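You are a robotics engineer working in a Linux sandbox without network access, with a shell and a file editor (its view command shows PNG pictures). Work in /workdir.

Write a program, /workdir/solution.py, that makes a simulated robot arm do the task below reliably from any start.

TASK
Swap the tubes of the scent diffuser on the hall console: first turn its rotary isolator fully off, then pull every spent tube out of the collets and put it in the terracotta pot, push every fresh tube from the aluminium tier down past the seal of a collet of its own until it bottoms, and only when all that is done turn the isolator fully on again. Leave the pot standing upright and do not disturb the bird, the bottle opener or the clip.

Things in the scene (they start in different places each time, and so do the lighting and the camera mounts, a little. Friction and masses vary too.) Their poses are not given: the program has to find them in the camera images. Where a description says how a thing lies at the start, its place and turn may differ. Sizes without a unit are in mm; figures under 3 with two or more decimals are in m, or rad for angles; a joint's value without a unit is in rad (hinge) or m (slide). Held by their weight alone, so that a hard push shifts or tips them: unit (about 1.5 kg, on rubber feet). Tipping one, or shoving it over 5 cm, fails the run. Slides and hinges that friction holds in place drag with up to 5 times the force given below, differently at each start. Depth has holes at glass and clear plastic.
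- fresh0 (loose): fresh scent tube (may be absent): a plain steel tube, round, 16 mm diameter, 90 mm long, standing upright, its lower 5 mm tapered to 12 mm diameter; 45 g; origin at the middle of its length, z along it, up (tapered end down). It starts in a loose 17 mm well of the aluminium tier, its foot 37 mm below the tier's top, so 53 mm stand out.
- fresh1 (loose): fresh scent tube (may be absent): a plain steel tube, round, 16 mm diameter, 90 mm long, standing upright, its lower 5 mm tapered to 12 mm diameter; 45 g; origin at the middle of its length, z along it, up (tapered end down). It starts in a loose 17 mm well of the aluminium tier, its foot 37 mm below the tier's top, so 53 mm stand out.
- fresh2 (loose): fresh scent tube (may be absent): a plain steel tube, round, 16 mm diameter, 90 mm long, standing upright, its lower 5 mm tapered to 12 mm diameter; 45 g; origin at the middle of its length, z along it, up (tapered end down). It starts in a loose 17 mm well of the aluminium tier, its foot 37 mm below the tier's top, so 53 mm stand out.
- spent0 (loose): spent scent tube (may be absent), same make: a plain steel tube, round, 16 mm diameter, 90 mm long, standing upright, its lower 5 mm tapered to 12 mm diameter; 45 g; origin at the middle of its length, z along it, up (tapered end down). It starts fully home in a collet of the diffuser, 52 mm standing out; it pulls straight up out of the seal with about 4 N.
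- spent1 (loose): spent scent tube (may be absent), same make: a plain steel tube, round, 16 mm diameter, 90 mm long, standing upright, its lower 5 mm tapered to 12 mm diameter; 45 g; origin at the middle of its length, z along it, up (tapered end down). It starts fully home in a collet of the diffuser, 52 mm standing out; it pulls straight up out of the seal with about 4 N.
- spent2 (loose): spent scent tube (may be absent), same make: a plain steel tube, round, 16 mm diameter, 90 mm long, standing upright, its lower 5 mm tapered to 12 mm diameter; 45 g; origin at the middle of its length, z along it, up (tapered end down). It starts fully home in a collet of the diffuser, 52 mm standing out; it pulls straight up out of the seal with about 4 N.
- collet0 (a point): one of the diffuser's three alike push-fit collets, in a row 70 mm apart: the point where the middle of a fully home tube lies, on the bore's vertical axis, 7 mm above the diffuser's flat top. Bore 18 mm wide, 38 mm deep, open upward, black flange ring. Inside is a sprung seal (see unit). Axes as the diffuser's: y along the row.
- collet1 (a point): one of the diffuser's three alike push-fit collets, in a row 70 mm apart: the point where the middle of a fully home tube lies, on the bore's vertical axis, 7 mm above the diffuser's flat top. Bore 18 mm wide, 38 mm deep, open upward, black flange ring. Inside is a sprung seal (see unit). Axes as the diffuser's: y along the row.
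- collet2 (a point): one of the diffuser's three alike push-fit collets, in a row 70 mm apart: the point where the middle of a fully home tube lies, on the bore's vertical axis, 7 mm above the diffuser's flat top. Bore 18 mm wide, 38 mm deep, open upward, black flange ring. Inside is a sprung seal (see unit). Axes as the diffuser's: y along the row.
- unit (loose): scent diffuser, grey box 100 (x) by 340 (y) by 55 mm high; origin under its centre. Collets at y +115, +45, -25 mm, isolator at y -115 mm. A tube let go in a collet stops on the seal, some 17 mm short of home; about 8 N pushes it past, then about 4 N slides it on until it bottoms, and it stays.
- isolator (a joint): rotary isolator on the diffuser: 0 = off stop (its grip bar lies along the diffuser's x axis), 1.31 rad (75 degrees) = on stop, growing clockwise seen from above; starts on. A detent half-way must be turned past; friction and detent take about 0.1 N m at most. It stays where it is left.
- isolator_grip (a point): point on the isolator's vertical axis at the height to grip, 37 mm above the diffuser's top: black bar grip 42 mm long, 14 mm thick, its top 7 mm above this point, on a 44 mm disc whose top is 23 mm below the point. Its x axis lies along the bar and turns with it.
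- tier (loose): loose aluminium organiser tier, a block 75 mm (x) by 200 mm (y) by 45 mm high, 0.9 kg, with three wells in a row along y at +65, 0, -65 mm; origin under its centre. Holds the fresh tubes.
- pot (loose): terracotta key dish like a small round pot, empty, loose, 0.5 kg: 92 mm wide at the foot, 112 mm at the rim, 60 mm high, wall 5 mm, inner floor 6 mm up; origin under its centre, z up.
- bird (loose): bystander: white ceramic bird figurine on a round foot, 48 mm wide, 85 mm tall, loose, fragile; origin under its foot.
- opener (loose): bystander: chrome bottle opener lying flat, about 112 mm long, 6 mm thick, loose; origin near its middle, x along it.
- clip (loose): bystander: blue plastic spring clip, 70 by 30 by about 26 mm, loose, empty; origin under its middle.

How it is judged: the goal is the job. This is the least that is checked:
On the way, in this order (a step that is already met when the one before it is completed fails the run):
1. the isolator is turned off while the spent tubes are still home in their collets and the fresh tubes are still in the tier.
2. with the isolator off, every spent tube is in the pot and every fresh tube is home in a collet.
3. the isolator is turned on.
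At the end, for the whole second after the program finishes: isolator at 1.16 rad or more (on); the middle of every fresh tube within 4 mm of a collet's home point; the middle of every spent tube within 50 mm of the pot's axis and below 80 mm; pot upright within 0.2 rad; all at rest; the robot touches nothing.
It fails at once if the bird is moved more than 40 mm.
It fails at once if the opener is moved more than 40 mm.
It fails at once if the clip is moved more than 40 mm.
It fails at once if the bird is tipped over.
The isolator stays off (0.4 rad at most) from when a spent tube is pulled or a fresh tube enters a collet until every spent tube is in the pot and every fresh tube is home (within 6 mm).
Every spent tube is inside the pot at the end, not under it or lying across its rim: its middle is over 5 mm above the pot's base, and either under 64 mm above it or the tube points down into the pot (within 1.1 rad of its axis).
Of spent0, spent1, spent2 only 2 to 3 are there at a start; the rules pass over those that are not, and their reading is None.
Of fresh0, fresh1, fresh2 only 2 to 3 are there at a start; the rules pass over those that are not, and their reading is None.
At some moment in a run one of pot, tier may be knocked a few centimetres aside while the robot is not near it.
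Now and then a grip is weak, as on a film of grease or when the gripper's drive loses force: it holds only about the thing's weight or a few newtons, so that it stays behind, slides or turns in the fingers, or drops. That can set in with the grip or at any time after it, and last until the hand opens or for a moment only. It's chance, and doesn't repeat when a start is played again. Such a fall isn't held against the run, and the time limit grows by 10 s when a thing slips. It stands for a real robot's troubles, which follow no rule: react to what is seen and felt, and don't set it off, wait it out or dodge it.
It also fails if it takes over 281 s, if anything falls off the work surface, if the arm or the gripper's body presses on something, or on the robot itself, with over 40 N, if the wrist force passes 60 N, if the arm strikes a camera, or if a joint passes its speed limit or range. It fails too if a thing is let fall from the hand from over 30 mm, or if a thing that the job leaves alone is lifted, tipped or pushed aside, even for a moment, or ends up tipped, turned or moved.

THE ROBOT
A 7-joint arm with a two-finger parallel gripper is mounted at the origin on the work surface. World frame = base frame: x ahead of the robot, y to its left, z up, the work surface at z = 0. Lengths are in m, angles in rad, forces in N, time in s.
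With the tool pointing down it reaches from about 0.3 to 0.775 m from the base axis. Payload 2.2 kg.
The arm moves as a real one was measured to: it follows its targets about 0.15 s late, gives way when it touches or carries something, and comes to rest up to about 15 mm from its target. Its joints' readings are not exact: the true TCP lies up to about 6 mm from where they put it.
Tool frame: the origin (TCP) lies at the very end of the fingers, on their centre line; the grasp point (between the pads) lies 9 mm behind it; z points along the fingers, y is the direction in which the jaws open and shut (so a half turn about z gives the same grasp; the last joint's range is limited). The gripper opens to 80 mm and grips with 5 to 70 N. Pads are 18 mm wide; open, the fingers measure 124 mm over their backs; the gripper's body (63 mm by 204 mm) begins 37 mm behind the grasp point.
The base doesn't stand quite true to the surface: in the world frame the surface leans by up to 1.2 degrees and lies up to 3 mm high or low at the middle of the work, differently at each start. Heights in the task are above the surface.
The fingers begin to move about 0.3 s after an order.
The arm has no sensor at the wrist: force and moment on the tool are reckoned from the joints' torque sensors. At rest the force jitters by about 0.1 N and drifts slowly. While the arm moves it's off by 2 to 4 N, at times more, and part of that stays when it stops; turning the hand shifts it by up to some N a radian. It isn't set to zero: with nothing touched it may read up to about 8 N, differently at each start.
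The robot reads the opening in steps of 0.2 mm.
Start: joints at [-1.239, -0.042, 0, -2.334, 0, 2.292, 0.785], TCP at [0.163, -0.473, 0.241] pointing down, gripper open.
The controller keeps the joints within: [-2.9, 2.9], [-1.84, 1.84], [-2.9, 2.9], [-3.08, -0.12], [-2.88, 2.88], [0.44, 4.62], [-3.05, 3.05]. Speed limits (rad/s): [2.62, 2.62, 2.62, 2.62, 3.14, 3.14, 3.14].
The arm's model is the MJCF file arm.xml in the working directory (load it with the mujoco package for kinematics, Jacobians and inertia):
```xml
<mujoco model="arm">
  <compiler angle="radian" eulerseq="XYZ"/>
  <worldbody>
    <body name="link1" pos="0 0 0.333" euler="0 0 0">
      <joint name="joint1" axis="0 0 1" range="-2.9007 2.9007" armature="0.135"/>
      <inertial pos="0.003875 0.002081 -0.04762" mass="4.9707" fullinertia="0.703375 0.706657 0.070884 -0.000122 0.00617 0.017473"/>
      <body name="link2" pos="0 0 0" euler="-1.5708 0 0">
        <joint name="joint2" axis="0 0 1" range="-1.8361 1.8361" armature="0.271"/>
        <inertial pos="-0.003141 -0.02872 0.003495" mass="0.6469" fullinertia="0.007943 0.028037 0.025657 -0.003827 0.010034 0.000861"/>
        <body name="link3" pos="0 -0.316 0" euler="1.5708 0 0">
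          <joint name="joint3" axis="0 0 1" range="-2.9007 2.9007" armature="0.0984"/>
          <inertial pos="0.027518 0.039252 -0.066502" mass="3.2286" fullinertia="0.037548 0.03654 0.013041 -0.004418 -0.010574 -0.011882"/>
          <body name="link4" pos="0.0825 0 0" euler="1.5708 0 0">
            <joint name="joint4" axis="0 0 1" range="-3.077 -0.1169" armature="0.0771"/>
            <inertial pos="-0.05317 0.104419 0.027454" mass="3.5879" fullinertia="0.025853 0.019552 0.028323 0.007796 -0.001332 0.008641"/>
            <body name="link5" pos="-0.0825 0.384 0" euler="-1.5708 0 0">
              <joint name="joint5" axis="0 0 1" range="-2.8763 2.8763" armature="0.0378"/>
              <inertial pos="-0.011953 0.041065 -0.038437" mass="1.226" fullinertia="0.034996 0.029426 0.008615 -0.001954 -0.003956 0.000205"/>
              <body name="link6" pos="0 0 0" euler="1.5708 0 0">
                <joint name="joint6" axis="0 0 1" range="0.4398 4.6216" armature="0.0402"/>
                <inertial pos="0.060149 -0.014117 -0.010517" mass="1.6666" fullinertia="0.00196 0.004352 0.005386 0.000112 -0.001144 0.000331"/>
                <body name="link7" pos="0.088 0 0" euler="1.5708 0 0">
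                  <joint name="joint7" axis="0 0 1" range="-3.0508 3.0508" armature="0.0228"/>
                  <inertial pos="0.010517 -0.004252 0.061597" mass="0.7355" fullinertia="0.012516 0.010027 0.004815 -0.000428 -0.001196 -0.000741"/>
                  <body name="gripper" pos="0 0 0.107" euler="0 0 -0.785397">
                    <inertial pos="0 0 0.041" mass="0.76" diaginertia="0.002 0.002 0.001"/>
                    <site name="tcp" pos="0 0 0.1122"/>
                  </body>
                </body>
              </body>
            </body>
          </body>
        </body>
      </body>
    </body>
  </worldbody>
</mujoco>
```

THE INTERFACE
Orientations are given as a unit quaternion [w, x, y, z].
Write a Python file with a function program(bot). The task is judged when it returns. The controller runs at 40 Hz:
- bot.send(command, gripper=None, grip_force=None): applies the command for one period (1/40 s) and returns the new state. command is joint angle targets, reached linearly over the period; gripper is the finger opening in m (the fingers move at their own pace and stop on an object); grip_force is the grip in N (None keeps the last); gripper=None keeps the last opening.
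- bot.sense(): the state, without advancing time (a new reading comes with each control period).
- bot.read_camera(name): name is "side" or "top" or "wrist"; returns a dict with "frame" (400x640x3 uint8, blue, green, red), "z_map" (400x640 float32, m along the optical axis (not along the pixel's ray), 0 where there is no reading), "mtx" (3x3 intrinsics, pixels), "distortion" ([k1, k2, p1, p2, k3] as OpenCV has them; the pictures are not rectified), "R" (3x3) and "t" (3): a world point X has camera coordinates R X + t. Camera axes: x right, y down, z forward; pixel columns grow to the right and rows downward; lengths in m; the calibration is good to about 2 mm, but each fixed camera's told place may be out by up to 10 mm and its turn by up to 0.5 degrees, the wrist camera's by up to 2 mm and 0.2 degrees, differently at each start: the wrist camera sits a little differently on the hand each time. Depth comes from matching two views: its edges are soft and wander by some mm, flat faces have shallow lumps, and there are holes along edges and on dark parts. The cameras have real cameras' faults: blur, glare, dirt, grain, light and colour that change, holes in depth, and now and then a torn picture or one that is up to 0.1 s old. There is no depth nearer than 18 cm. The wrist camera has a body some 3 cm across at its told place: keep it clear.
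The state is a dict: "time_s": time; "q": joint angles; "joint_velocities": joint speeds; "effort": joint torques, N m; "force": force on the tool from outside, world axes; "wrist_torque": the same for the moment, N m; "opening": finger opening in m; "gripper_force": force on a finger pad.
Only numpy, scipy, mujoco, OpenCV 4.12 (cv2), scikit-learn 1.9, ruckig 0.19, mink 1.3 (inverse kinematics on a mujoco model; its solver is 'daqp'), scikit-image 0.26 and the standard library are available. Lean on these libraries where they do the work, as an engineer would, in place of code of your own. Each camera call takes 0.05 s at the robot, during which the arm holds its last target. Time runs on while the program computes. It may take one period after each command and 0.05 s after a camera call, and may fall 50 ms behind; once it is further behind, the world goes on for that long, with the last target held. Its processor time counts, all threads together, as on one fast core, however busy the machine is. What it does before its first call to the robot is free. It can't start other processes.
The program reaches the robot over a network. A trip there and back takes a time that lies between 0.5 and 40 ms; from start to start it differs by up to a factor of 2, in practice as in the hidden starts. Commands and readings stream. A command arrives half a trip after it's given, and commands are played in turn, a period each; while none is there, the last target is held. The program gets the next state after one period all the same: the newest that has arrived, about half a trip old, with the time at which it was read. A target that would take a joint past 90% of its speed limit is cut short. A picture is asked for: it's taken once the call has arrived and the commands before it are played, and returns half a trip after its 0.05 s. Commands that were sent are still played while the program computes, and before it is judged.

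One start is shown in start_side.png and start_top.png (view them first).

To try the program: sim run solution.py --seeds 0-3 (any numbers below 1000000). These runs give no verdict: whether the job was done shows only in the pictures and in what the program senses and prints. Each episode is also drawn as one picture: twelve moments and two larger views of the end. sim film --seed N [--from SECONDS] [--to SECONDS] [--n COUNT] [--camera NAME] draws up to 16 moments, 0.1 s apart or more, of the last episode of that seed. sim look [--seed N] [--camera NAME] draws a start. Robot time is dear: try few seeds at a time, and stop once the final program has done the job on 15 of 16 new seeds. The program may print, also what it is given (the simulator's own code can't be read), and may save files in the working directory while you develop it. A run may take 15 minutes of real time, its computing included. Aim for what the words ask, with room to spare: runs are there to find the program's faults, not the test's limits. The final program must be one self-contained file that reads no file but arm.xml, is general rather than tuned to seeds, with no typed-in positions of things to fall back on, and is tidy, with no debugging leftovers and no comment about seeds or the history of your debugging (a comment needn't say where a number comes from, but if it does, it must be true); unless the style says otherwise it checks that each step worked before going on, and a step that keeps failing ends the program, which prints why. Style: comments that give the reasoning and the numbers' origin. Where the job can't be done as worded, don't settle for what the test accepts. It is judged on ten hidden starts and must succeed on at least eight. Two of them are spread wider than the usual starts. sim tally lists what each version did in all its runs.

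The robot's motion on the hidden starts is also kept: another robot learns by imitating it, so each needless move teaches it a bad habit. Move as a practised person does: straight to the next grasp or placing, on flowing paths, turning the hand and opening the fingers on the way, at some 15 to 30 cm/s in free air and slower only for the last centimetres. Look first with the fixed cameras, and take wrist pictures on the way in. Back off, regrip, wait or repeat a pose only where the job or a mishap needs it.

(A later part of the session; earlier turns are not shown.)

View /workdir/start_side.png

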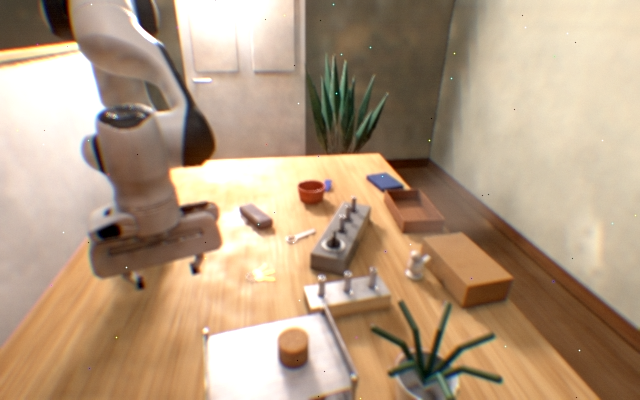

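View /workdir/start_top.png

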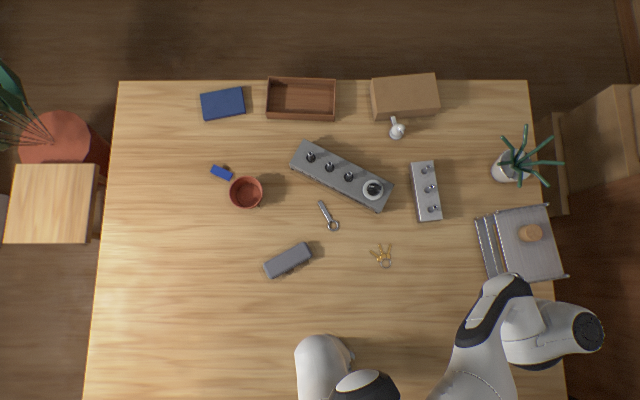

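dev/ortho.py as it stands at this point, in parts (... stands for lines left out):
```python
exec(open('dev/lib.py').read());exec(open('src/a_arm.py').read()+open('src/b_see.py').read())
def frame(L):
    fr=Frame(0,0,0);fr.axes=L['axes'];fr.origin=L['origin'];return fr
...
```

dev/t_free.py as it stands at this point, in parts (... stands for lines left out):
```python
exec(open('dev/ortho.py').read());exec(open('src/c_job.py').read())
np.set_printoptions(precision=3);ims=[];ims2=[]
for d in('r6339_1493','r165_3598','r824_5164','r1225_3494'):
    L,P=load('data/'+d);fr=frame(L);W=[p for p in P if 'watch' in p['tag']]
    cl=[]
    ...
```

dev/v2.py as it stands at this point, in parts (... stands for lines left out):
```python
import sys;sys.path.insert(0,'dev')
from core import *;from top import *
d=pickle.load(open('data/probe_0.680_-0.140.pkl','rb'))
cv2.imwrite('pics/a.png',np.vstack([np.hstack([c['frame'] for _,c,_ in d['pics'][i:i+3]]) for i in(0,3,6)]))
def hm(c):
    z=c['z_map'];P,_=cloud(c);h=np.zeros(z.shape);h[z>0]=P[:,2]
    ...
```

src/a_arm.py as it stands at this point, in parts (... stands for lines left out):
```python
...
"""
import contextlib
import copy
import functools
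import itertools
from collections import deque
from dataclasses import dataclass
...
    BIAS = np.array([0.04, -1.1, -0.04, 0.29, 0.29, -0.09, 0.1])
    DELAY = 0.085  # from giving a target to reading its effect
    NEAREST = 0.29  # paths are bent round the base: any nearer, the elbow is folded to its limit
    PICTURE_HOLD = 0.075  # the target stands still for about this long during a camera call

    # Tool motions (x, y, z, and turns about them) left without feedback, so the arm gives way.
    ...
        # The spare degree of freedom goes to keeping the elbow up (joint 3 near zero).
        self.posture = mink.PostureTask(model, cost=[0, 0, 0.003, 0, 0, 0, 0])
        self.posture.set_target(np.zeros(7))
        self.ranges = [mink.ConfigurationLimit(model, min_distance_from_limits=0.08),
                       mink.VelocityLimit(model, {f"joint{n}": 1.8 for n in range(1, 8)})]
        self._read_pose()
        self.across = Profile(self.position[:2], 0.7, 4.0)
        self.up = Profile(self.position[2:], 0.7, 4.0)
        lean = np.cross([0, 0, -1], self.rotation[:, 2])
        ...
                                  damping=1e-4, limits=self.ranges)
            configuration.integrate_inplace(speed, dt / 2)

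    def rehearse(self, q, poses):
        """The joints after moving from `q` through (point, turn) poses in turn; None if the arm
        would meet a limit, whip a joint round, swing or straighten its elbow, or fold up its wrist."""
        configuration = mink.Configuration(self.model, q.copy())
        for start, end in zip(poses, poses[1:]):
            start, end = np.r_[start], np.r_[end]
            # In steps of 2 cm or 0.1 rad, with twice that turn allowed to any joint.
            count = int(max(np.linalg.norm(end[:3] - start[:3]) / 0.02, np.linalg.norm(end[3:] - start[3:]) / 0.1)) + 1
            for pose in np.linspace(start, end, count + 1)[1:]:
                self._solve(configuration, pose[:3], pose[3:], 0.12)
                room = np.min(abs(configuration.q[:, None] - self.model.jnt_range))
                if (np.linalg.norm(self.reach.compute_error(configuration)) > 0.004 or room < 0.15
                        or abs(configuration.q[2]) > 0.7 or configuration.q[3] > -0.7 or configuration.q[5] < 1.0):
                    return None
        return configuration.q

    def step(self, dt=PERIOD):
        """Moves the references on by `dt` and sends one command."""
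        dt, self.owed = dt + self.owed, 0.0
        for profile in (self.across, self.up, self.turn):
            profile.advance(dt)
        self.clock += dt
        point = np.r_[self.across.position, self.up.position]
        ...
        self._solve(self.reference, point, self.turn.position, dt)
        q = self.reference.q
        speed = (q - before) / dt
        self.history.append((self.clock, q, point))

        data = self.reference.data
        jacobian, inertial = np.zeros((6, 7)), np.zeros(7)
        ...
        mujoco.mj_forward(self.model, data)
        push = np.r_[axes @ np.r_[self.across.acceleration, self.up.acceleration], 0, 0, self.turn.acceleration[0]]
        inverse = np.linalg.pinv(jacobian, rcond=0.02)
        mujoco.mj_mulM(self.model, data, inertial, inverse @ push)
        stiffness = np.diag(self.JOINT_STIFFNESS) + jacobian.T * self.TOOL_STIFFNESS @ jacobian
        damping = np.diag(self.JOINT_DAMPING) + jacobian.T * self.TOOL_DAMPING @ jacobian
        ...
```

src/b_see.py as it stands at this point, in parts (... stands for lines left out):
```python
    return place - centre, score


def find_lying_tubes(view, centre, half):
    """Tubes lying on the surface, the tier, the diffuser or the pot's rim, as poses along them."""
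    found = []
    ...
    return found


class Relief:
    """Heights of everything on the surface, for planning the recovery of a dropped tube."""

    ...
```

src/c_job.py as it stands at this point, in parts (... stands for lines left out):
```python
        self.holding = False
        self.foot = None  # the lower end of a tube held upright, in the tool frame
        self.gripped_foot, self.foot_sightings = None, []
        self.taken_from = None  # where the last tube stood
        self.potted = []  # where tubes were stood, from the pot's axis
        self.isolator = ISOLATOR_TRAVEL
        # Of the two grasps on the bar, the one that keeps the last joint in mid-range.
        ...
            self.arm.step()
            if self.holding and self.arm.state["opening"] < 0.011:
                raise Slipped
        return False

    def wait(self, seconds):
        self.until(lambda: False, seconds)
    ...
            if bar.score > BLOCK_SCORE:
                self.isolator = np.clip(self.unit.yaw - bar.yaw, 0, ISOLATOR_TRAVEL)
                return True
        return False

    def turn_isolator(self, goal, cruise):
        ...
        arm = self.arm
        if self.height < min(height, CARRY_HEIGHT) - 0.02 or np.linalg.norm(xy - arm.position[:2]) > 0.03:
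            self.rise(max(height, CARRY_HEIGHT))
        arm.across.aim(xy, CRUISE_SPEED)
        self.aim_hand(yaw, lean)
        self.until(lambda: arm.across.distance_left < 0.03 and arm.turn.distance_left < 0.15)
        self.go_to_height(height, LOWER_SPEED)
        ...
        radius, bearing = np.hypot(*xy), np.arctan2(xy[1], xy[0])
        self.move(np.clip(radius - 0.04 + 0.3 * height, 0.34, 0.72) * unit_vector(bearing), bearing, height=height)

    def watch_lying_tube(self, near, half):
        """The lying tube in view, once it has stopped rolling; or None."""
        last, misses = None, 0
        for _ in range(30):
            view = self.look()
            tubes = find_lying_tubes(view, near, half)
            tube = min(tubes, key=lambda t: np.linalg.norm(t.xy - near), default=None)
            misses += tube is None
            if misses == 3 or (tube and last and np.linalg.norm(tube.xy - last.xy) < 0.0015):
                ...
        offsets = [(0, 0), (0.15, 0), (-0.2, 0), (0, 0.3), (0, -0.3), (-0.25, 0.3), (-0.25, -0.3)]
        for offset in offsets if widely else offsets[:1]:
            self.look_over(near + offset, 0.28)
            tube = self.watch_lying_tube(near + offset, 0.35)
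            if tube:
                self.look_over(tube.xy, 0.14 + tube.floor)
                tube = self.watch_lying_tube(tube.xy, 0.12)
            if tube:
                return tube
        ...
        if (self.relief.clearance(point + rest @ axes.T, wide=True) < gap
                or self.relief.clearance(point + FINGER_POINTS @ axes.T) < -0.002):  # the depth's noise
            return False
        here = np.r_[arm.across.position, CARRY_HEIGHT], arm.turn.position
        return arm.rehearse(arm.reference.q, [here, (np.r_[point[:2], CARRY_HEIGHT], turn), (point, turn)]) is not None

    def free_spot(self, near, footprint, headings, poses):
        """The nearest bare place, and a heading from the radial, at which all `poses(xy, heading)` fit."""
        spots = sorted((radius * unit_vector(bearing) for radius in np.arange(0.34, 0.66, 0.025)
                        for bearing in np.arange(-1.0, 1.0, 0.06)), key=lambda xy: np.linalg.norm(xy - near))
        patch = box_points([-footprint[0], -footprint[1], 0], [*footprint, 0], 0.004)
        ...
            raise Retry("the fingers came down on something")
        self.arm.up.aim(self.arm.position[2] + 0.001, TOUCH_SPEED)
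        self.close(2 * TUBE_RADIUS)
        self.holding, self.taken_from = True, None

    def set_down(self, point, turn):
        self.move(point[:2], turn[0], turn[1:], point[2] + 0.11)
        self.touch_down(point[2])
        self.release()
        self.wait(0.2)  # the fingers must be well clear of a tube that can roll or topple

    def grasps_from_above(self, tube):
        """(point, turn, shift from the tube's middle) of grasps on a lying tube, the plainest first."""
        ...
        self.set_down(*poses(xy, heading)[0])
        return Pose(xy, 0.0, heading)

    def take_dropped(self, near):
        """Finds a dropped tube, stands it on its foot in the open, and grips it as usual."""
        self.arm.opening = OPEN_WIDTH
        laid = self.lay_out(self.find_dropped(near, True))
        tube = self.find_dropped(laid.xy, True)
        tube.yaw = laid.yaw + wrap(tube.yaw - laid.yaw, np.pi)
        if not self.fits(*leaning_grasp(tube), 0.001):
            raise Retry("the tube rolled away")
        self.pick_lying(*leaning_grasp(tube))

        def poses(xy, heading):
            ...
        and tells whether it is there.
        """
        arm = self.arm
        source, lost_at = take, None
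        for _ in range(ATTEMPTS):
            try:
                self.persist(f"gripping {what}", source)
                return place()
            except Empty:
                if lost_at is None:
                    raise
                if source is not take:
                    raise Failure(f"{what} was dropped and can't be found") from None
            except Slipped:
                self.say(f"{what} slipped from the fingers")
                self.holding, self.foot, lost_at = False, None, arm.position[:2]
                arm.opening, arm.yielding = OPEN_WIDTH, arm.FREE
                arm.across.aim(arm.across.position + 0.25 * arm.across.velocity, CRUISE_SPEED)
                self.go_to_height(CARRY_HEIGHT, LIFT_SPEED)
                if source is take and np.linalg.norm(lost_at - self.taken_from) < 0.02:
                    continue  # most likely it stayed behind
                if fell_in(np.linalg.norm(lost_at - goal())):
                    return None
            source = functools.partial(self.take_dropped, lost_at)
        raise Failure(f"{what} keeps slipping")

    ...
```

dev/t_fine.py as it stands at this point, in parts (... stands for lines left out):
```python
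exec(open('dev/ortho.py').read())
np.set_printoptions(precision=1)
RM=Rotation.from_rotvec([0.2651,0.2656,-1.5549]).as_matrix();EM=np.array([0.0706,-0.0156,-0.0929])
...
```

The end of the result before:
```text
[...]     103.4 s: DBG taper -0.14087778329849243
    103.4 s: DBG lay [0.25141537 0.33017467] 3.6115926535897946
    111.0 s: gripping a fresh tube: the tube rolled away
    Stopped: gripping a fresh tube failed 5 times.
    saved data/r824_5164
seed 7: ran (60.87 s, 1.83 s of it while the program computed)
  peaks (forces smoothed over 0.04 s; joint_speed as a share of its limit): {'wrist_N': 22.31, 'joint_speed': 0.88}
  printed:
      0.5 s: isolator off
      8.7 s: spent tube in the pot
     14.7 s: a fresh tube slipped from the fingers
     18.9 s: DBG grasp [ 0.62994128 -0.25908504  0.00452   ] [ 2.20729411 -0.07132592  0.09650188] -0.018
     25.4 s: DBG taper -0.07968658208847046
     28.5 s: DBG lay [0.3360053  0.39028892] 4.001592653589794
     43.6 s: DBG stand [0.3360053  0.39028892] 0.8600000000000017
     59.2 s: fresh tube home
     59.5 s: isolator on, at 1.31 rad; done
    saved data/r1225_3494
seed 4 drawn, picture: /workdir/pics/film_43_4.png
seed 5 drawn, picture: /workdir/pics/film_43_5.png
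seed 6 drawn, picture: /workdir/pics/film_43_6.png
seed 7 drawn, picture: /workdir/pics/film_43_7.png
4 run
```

```bash
cd /workdir; python - <<'E'
exec(open('dev/lib.py').read())
np.set_printoptions(precision=2)
for d in('r165_3598','r1225_3494'):
    L,P=load('data/'+d);l=L['log'];v=np.array([s['joint_velocities'] for s in l]);i=abs(v).max(1).argmax()
    for s in l[i-16:i+9:4]:print(round(s['time_s'],2),s['tag'],s['pos'],s['turn'],s['q'],s['joint_velocities'])
L,P=load('data/r165_3598');show(L,46.2,48.4,5)
ims=[p['frame'] for p in P if 'watch' in p['tag']][:26:5]
L,P=load('data/r6339_1493');ims+=[p['frame'] for p in P if 'watch' in p['tag']][:18:3]
L,P=load('data/r1225_3494');ims+=[p['frame'] for p in P if 'take_dropped/approach' in p['tag']][:3]
sheet(ims,3,'pics/a.png',.8)
E
```

View /workdir/pics/a.png

View /workdir/pics/film_43_7.png

```text
125.51 take_dropped/move [0.52 0.33 0.17] [ 1.01 -0.65  0.39] [ 0.66  0.98  0.   -0.94 -0.28  1.15  0.43] [-0.11 -0.75  0.06 -0.74  0.01  0.53 -0.  ]
125.61 take_dropped/move [0.53 0.33 0.19] [ 1.01 -0.56  0.33] [ 0.63  0.89  0.04 -1.02 -0.29  1.24  0.44] [-0.57 -1.08  0.75 -0.81 -0.28  1.22  0.31]
125.71 take_dropped/move [0.55 0.34 0.23] [ 1.01 -0.45  0.27] [ 0.56  0.76  0.13 -1.09 -0.31  1.39  0.47] [-0.92 -1.41  0.96 -0.67 -0.04  1.67  0.29]
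125.81 take_dropped/move [0.58 0.35 0.29] [ 1.01 -0.34  0.2 ] [ 0.43  0.63  0.27 -1.18 -0.33  1.53  0.51] [-1.75 -1.24  1.84 -1.13 -0.31  1.16  0.4 ]
125.91 take_dropped/move [0.59 0.35 0.33] [ 1.01 -0.23  0.13] [ 0.22  0.54  0.47 -1.32 -0.36  1.67  0.55] [-2.23 -0.58  2.1  -1.66 -0.34  1.73  0.4 ]
126.01 take_dropped/move [0.59 0.34 0.31] [ 1.01 -0.14  0.07] [ 0.01  0.51  0.66 -1.5  -0.39  1.86  0.58] [-1.82 -0.03  1.58 -1.93 -0.22  1.89  0.21]
126.11 take_dropped/move [0.58 0.33 0.26] [ 1.01 -0.07  0.02] [-0.08  0.5   0.71 -1.69 -0.36  2.05  0.56] [-0.02 -0.22 -0.3  -1.94  0.69  1.64 -0.48]
26.97 look_over/move [ 0.54 -0.07  0.28] [ 1.16 -0.02  0.01] [ 0.19 -0.   -0.32 -2.17  0.    2.18 -0.62] [ 1.2  -0.47 -0.79 -0.54 -0.16  0.11  1.8 ]
27.07 look_over/move [ 0.53 -0.05  0.28] [ 1.03 -0.02  0.  ] [ 0.27 -0.05 -0.36 -2.22 -0.01  2.19 -0.46] [ 0.05 -0.38  0.33 -0.43 -0.12  0.11  1.36]
27.17 look_over/move [ 0.52 -0.03  0.28] [ 0.9  -0.02  0.  ] [ 0.2  -0.08 -0.26 -2.25 -0.02  2.2  -0.34] [-1.4  -0.27  1.63 -0.32 -0.    0.07  1.19]
27.27 look_over/move [ 0.51 -0.02  0.28] [ 0.79 -0.02  0.  ] [ 0.03 -0.1  -0.06 -2.29 -0.01  2.2  -0.2 ] [-1.82 -0.28  2.23 -0.34  0.23  0.01  1.71]
27.37 look_over/move [0.5  0.01 0.28] [ 0.7  -0.02  0.  ] [-0.13 -0.14  0.16 -2.33  0.02  2.2   0.01] [-1.16 -0.38  2.03 -0.45  0.39  0.    2.32]
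27.47 look_over/move [0.48 0.05 0.28] [ 0.64 -0.02  0.  ] [-0.18 -0.18  0.3  -2.37  0.05  2.2   0.22] [ 0.04 -0.39  0.82 -0.39  0.2   0.    1.74]
27.57 look_over/move [0.46 0.09 0.28] [ 0.61 -0.02  0.  ] [-0.15 -0.21  0.34 -2.4   0.06  2.2   0.35] [ 0.61 -0.36 -0.08 -0.28  0.06  0.    0.93]
46.21 pick_lying/touch_down [587.24 240.5  122.76] [ 0.43 -5.14 -4.09] [ 6.48 -5.73 -3.07] Mz 1.51 yaw -2.771 3.524 op 30.0 0
46.33 pick_lying/touch_down [588.6  232.81 119.11] [-0.93  2.54 -0.96] [ 7.39 -5.13 -3.44] Mz 1.58 yaw -2.774 3.524 op 30.0 0
46.46 pick_lying/touch_down [587.78 231.19 109.75] [-0.11  4.16  2.28] [ 7.45 -6.11 -2.82] Mz 1.66 yaw -2.772 3.524 op 30.0 0
46.58 pick_lying/touch_down [585.98 235.06  93.09] [1.69 0.3  3.67] [ 6.44 -6.49 -3.3 ] Mz 1.54 yaw -2.766 3.524 op 30.0 0
46.71 pick_lying/touch_down [586.15 237.16  77.5 ] [ 1.52 -1.81  0.61] [ 6.17 -3.97 -4.04] Mz 1.35 yaw -2.766 3.524 op 30.0 0
46.83 pick_lying/touch_down [587.18 236.24  61.89] [ 0.49 -0.89 -2.54] [ 6.3  -4.11  0.38] Mz 1.38 yaw -2.768 3.524 op 30.0 0
46.96 pick_lying/touch_down [587.37 234.31  42.54] [ 0.3   1.04 -1.71] [ 6.61 -4.5  -2.8 ] Mz 1.44 yaw -2.769 3.524 op 30.0 0
47.08 pick_lying/touch_down [587.08 234.14  24.49] [0.59 1.21 0.35] [ 6.03 -6.7  -2.98] Mz 1.46 yaw -2.769 3.524 op 30.0 0
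47.21 pick_lying/touch_down [587.43 234.73  13.36] [0.24 0.62 0.21] [ 6.36 -4.69 -4.55] Mz 1.44 yaw -2.768 3.524 op 30.0 0
47.33 pick_lying/touch_down [588.37 235.77   8.06] [-0.7  -0.42 -0.85] [ 6.3  -4.75 -2.55] Mz 1.52 yaw -2.767 3.524 op 30.0 1
47.46 pick_lying/close [588.78 236.     6.79] [-1.11 -0.65 -2.09] [ 4.04 -5.46  0.41] Mz 1.55 yaw -2.767 3.524 op 30.0 2
47.58 pick_lying/close [588.54 235.91   7.07] [-0.45 -0.3  -3.53] [ 6.34 -4.55 -2.1 ] Mz 1.68 yaw -2.767 3.524 op 30.0 1
47.71 pick_lying/close [589.65 236.48   8.5 ] [-0.86 -0.46 -2.64] [ 6.8  -4.43 -2.48] Mz 1.43 yaw -2.767 3.524 op 29.8 0
47.83 pick_lying/close [589.53 236.46   8.54] [-0.74 -0.44 -0.79] [ 6.8  -4.59 -3.33] Mz 1.52 yaw -2.767 3.524 op 20.7 0
47.96 pick_lying/close [589.51 236.46   8.51] [-0.72 -0.44 -0.74] [ 6.63 -4.29 -2.86] Mz 1.41 yaw -2.767 3.524 op 15.0 49
48.08 take_dropped/rise [589.51 236.45   8.51] [-0.72 -0.42 -0.73] [ 7.   -4.45 -3.2 ] Mz 1.57 yaw -2.767 3.524 op 15.2 21
48.21 take_dropped/rise [590.78 237.01   9.71] [-1.33 -0.58 -0.07] [ 6.17 -5.92 -6.76] Mz 1.45 yaw -2.767 3.524 op 15.8 3
48.33 take_dropped/rise [594.42 238.64  19.95] [-4.91 -2.18 -0.2 ] [ 7.26 -6.81 -4.42] Mz 1.57 yaw -2.767 3.524 op 7.8 0
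```

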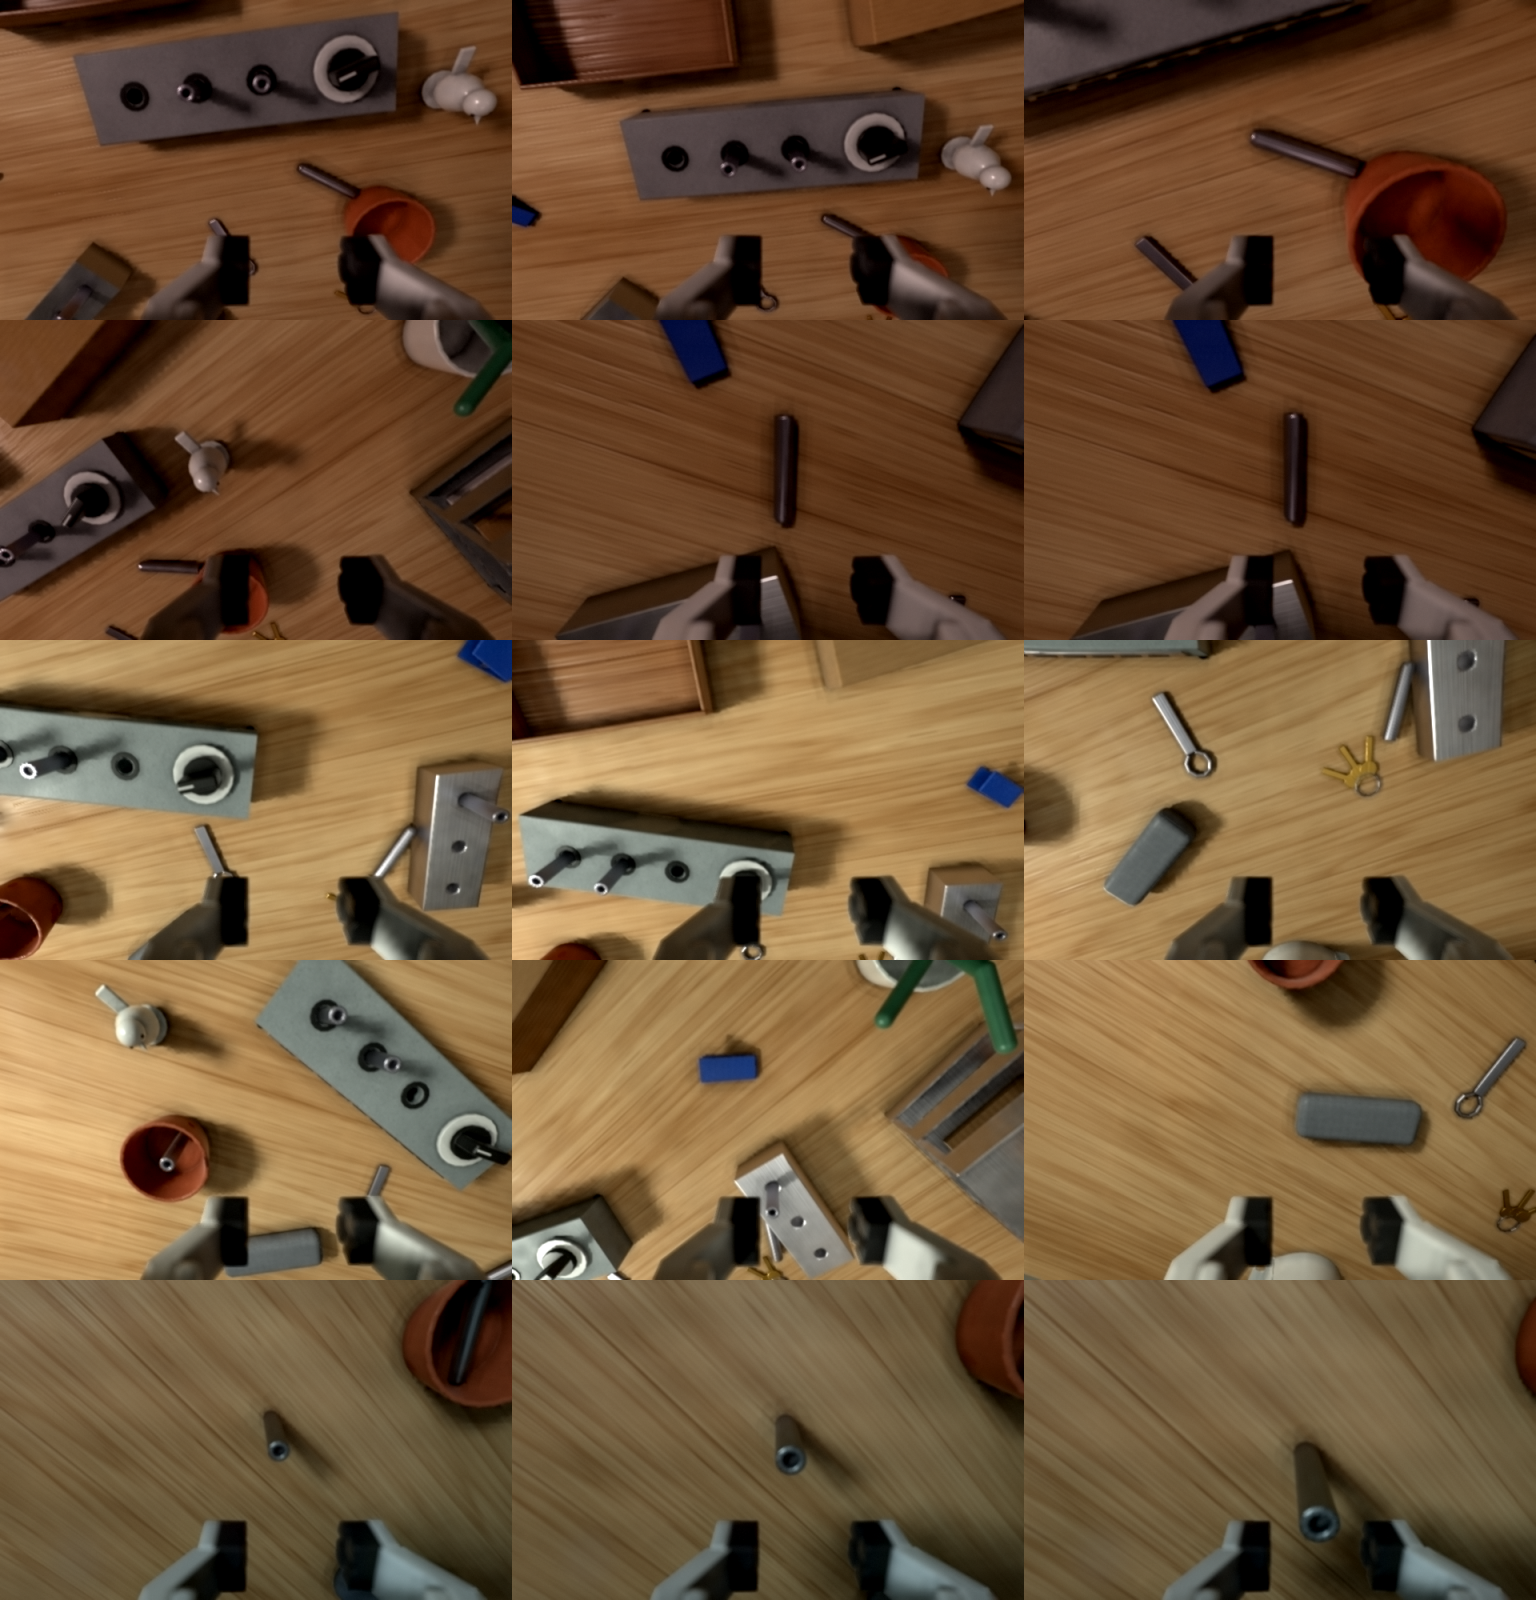

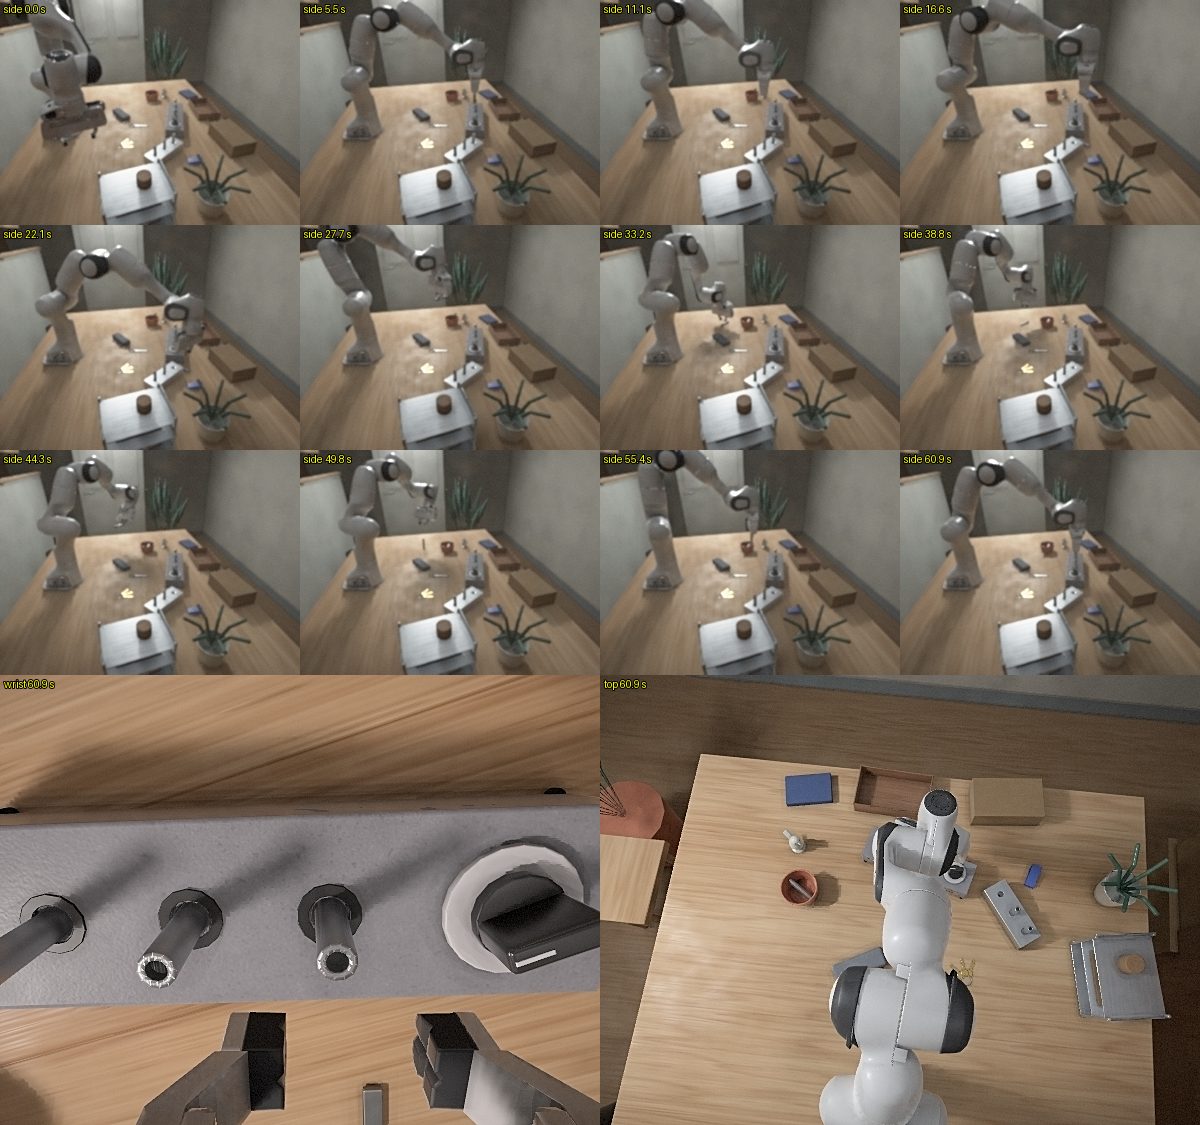

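```bash
cd /workdir; export OMP_NUM_THREADS=1 OPENBLAS_NUM_THREADS=1; python - <<'E'
s=open('src/a_arm.py').read()
s=s.replace("""        self.ranges = [mink.ConfigurationLimit(model, min_distance_from_limits=0.08),
                       mink.VelocityLimit(model, {f"joint{n}": 1.8 for n in range(1, 8)})]
""","""        self.ranges = [mink.ConfigurationLimit(model, min_distance_from_limits=0.08),
                       mink.VelocityLimit(model, {f"joint{n}": 2.2 for n in range(1, 8)})]
        self.pace = 1.0  # the references' time runs slow whenever a joint would hurry
""")
s=s.replace("profile.advance(dt)","profile.advance(dt * self.pace)")
s=s.replace("""        self.history.append((self.clock, q, point))
""","""        self.pace = min(1.0, self.pace + 0.03, self.pace / max(np.max(abs(speed) / self.EASY_SPEEDS), 1e-3))
        self.history.append((self.clock, q, point))
""")
s=s.replace("inverse @ push)","inverse @ push * self.pace ** 2)")
s=s.replace("    PICTURE_HOLD =","    EASY_SPEEDS = np.array([1.1, 1.1, 1.1, 1.1, 1.6, 1.6, 1.6])  # half the speed limits, or less\n    PICTURE_HOLD =")
s=s.replace("configuration, pose[:3], pose[3:], 0.12)","configuration, pose[:3], pose[3:], 0.15)").replace("with twice that turn allowed to any joint","with about three times that turn allowed to any joint")
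open('src/a_arm.py','w').write(s)
s=open('src/b_see.py').read()
a=s.index("def find_lying_tubes");b=s.index("class Relief")
s=s[:a]+'''def find_lying_tubes(view):
    """Tubes lying on the surface, the tier, the diffuser or the pot's rim, as poses along them."""
    # Mapped from straight above, the sides of things shrink to slivers under their tops.
    cell, count = 0.002, 400
    corner = view.eye[:2] - cell * count / 2
    points = view.clean_cloud()
    index = np.round((points[:, :2] - corner) / cell).astype(int)
    within = np.all((index >= 0) & (index < count), axis=1)
    tops = np.full((count, count), -1.0)
    np.maximum.at(tops, tuple(index[within].T), points[within, 2])
    found = []
    for support in (0.0, TIER_SIZE[2], UNIT_SIZE[2], POT_HEIGHT):
        rise = tops - support
        # The bottle opener is lower than this band; the clip is wider than a tube, and shorter.
        votes = np.where(tops == -1, 0, np.where((rise > 0.009) & (rise < 0.025), 1, -1))
        band = (cv2.GaussianBlur(votes.astype(np.float32), (0, 0), 1.0) > 0.05).astype(np.uint8)
        band = cv2.morphologyEx(band, cv2.MORPH_OPEN, np.ones((3, 3)))
        for outline in cv2.findContours(band, cv2.RETR_LIST, cv2.CHAIN_APPROX_NONE)[0]:
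            middle, sides, _ = cv2.minAreaRect(outline)
            if not (0.074 < max(sides) * cell < 0.102 and 0.007 < min(sides) * cell < 0.024):
                continue
            blob = cv2.drawContours(np.zeros_like(band), [outline], 0, 1, cv2.FILLED)
            around = rise[(cv2.dilate(blob, np.ones((7, 7))) > blob) & (tops > -1)]
            if around.size and np.mean(around > 0.018) < 0.25:  # else it is the soft edge of something higher
                cells = np.argwhere(blob)
                along = np.linalg.svd(cells - cells.mean(axis=0), full_matrices=False)[2][0]
                found.append(Pose(corner + np.array(middle[::-1]) * cell, support, np.arctan2(*along[::-1])))
    return found


'''+s[b:]
open('src/b_see.py','w').write(s)
s=open('src/c_job.py').read()
a=s.index("        arm.across.aim(xy, CRUISE_SPEED)\n        self.aim_hand(yaw, lean)");b=s.index("    def watch_lying")
s=s[:a]+'''        # The hand turns and travels upright: leaning, it would pass near the wrist's singularity.
        if np.hypot(*arm.turn.position[1:]) > 0.35:
            self.aim_hand(arm.turn.position[0] + self.skew[2], speed=0.8)
            self.until(lambda: arm.turn.distance_left < 0.1)
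        arm.across.aim(xy, CRUISE_SPEED)
        self.aim_hand(yaw)
        self.until(lambda: arm.across.distance_left < 0.04 and arm.turn.distance_left < 0.2)
        self.aim_hand(yaw, lean, speed=0.8)
        self.until(lambda: arm.across.distance_left < 0.02 and arm.turn.distance_left < 0.15)
        self.go_to_height(height, LOWER_SPEED)
        self.until(lambda: max(arm.across.time_left, arm.turn.time_left, arm.up.time_left) <= 0)

    def look_over(self, xy, height, yaw=None):
        """Moves to where the wrist camera, tilted back by 20 degrees, has `xy` in mid-picture."""
        yaw = np.arctan2(xy[1], xy[0]) if yaw is None else wrist_yaw(xy, yaw)
        xy = xy + (0.3 * height - 0.04) * unit_vector(yaw)
        self.move(xy * np.clip(np.hypot(*xy), 0.34, 0.72) / np.hypot(*xy), yaw, height=height)

'''+s[b:]
s=s.replace("def watch_lying_tube(self, near, half):","def watch_lying_tube(self, near):").replace("""            tubes = find_lying_tubes(view, near, half)
            tube = min(tubes, key""","""            tube = min(find_lying_tubes(view), key""").replace("near + offset, 0.35)","near + offset)").replace("tube.xy, 0.12)","tube.xy)")
s=s.replace("""        here = np.r_[arm.across.position, CARRY_HEIGHT], arm.turn.position
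        return arm.rehearse(arm.reference.q, [here, (np.r_[point[:2], CARRY_HEIGHT], turn), (point, turn)]) is not None
""","""        here, over = np.r_[arm.across.position, CARRY_HEIGHT], np.r_[point[:2], CARRY_HEIGHT]
        return arm.rehearse([(np.r_[arm.across.position, arm.up.position], arm.turn.position),
                             (here, arm.turn.position * [1, 0, 0]), (over, turn * [1, 0, 0]), (over, turn), (point, turn)])
""")
s=s.replace("""        tube = self.find_dropped(laid.xy, True)
        tube.yaw = laid.yaw + wrap(tube.yaw - laid.yaw, np.pi)
        if not self.fits(*leaning_grasp(tube), 0.001):
            raise Retry("the tube rolled away")
""","""        self.look_over(laid.xy, 0.14, laid.yaw)
        tube = self.watch_lying_tube(laid.xy)
        if tube:
            tube.yaw = laid.yaw + wrap(tube.yaw - laid.yaw, np.pi)
        if not tube or not self.fits(*leaning_grasp(tube), 0.001):
            raise Retry("the tube rolled away")
""")
s=s.replace("np.arange(0.34, 0.66, 0.025)","np.arange(0.34, 0.6, 0.025)")
# the search starts where the tube was last known to be
s=s.replace("def take_dropped(self, near):","def take_dropped(self):").replace("self.lay_out(self.find_dropped(near, True))","self.lay_out(self.find_dropped(self.let_go_at, True))")
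s=s.replace("""        self.touch_down(point[2])
        self.release()
""","""        self.touch_down(point[2])
        self.release()
        self.let_go_at = point[:2]
""")
s=s.replace("functools.partial(self.take_dropped, lost_at)","self.take_dropped").replace("source, lost_at = take, None","source, self.let_go_at = take, None").replace("if lost_at is None","if self.let_go_at is None").replace("self.foot, lost_at =","self.foot, self.let_go_at =").replace("(lost_at -","(self.let_go_at -")
s=s.replace("        self.taken_from = None  # where the last tube stood\n","        self.taken_from = self.let_go_at = None  # where the tube in hand stood, and where it was lost\n")
s=s.replace("self.holding, self.taken_from = True, None","self.holding = True")
open('src/c_job.py','w').write(s)
s=open('src/a_arm.py').read()
s=s.replace("import functools\n","").replace("def rehearse(self, q, poses):","def rehearse(self, poses):").replace("mink.Configuration(self.model, q.copy())","mink.Configuration(self.model, self.reference.q)").replace("                    return None\n        return configuration.q","                    return False\n        return True")
a=s.index('"""The joints after moving');b=s.index("        configuration = mink.Configuration(self.model, self.ref")
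s=s[:a]+'''"""Whether the arm can go through (point, turn) poses in turn without meeting a limit,
        whipping a joint round, swinging or straightening its elbow, or folding up its wrist."""
'''+s[b:]
open('src/a_arm.py','w').write(s)
E
python - <<'E'
exec(open('dev/ortho.py').read())
np.set_printoptions(precision=3)
for d in ('data/r6339_1493','data/r165_3598','data/r824_5164'):
    L,P=load(d);print(d)
    for p in [p for p in P if 'watch' in p['tag']][:21:3]:
        w,pos,fl=lev(p,L);w.floor=fl;t=time.time();T=find_lying_tubes(w);print(round(time.time()-t,2),[np.r_[o.xy,o.floor,o.yaw] for o in T])
n=0
for d in glob.glob('data/old/r[0-9]*')[:8]:
    L,P=load(d)
    for p in P[2::2]:
        if p['name']=='wrist' and L['log'][p['i']-1]['pos'][2]>.19:
            w,pos,fl=lev(p,L);w.floor=fl;T=find_lying_tubes(w);n+=1
            if T:print('?',d,p['tag'],pos,[np.r_[o.xy,o.floor,o.yaw] for o in T])
print(n)
E
```

```text
data/r6339_1493
0.72 [array([ 0.397, -0.271,  0.   , -0.612])]
0.07 []
0.28 [array([ 0.386, -0.263,  0.   , -0.428])]
0.07 []
0.07 []
0.07 []
0.07 [array([ 0.155, -0.658,  0.   ,  1.784])]
data/r165_3598
0.06 [array([ 0.54 , -0.161,  0.   ,  0.971])]
0.06 [array([ 0.617, -0.077,  0.   ,  1.544])]
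0.06 [array([ 0.539, -0.152,  0.   ,  0.971]), array([ 0.469, -0.296,  0.   ,  0.072])]
0.06 [array([ 0.537, -0.156,  0.   ,  0.965])]
0.06 []
0.07 [array([ 0.524, -0.16 ,  0.   ,  0.938]), array([ 0.338, -0.542,  0.055,  0.231]), array([ 0.339, -0.544,  0.06 ,  0.234])]
0.06 [array([0.569, 0.225, 0.   , 0.378])]
data/r824_5164
0.09 []
0.07 [array([ 0.513,  0.007,  0.   , -1.885])]
0.09 [array([0.25 , 0.331, 0.   , 0.486])]
0.09 [array([0.372, 0.393, 0.   , 0.991])]
0.09 []
0.09 [array([0.256, 0.327, 0.   , 0.477])]
0.08 [array([0.254, 0.329, 0.   , 0.47 ])]
? data/old/r2215_6754 collet near [0.624 0.084 0.2  ] [array([ 0.517,  0.213,  0.045, -1.754])]
? data/old/r2215_6754 collet far [ 0.578 -0.04   0.199] [array([ 0.632,  0.174,  0.   , -0.03 ])]
? data/old/r604_1220 pot near [ 0.355 -0.293  0.2  ] [array([ 0.327, -0.266,  0.045,  0.525])]
? data/old/r604_1220 iso2 near [ 0.518 -0.107  0.201] [array([ 0.389, -0.274,  0.045, -0.678])]
? data/old/r3106_2561 spent far [ 0.542 -0.151  0.201] [array([ 0.479, -0.111,  0.   ,  1.51 ])]
? data/old/r3106_2561 pot near [ 0.397 -0.316  0.201] [array([ 0.283, -0.541,  0.055,  0.201]), array([ 0.281, -0.541,  0.06 ,  0.207])]
? data/old/r3106_2561 collet near [0.559 0.012 0.201] [array([0.444, 0.169, 0.   , 1.547])]
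? data/old/r1225_3494  [ 0.628 -0.01   0.291] [array([ 0.607, -0.024,  0.045, -1.814]), array([ 0.606, -0.024,  0.055, -1.811]), array([ 0.607, -0.025,  0.06 , -1.813])]
? data/old/r1225_3494  [ 0.63  -0.013  0.301] [array([ 0.606, -0.024,  0.045,  1.332]), array([ 0.605, -0.025,  0.055,  1.339]), array([ 0.606, -0.024,  0.06 , -1.807])]
? data/old/r1225_3494  [ 0.628 -0.007  0.301] [array([ 0.469,  0.024,  0.   , -1.889]), array([ 0.62 , -0.065,  0.055,  1.877]), array([ 0.622, -0.065,  0.06 ,  1.886])]
? data/old/r1593_956 pot near [ 0.49  -0.219  0.2  ] [array([ 0.436, -0.193,  0.045,  0.529])]
? data/old/r1593_956 iso2 far [0.593 0.007 0.2  ] [array([0.522, 0.237, 0.   , 0.269]), array([0.463, 0.184, 0.   , 1.752])]
? data/old/r165_3598  [0.662 0.005 0.289] [array([ 0.695, -0.27 ,  0.   , -0.019]), array([ 0.516, -0.024,  0.   ,  1.786])]
? data/old/r165_3598  [0.662 0.004 0.3  ] [array([ 0.516, -0.024,  0.   ,  1.797]), array([ 0.501, -0.197,  0.045, -0.698])]
? data/old/r165_3598  [0.663 0.003 0.3  ] [array([ 0.659, -0.264,  0.   , -0.127])]
? data/old/r2065_1050 turn_isolator/approach [ 0.685 -0.101  0.2  ] [array([0.923, 0.115, 0.   , 1.571])]
87
```

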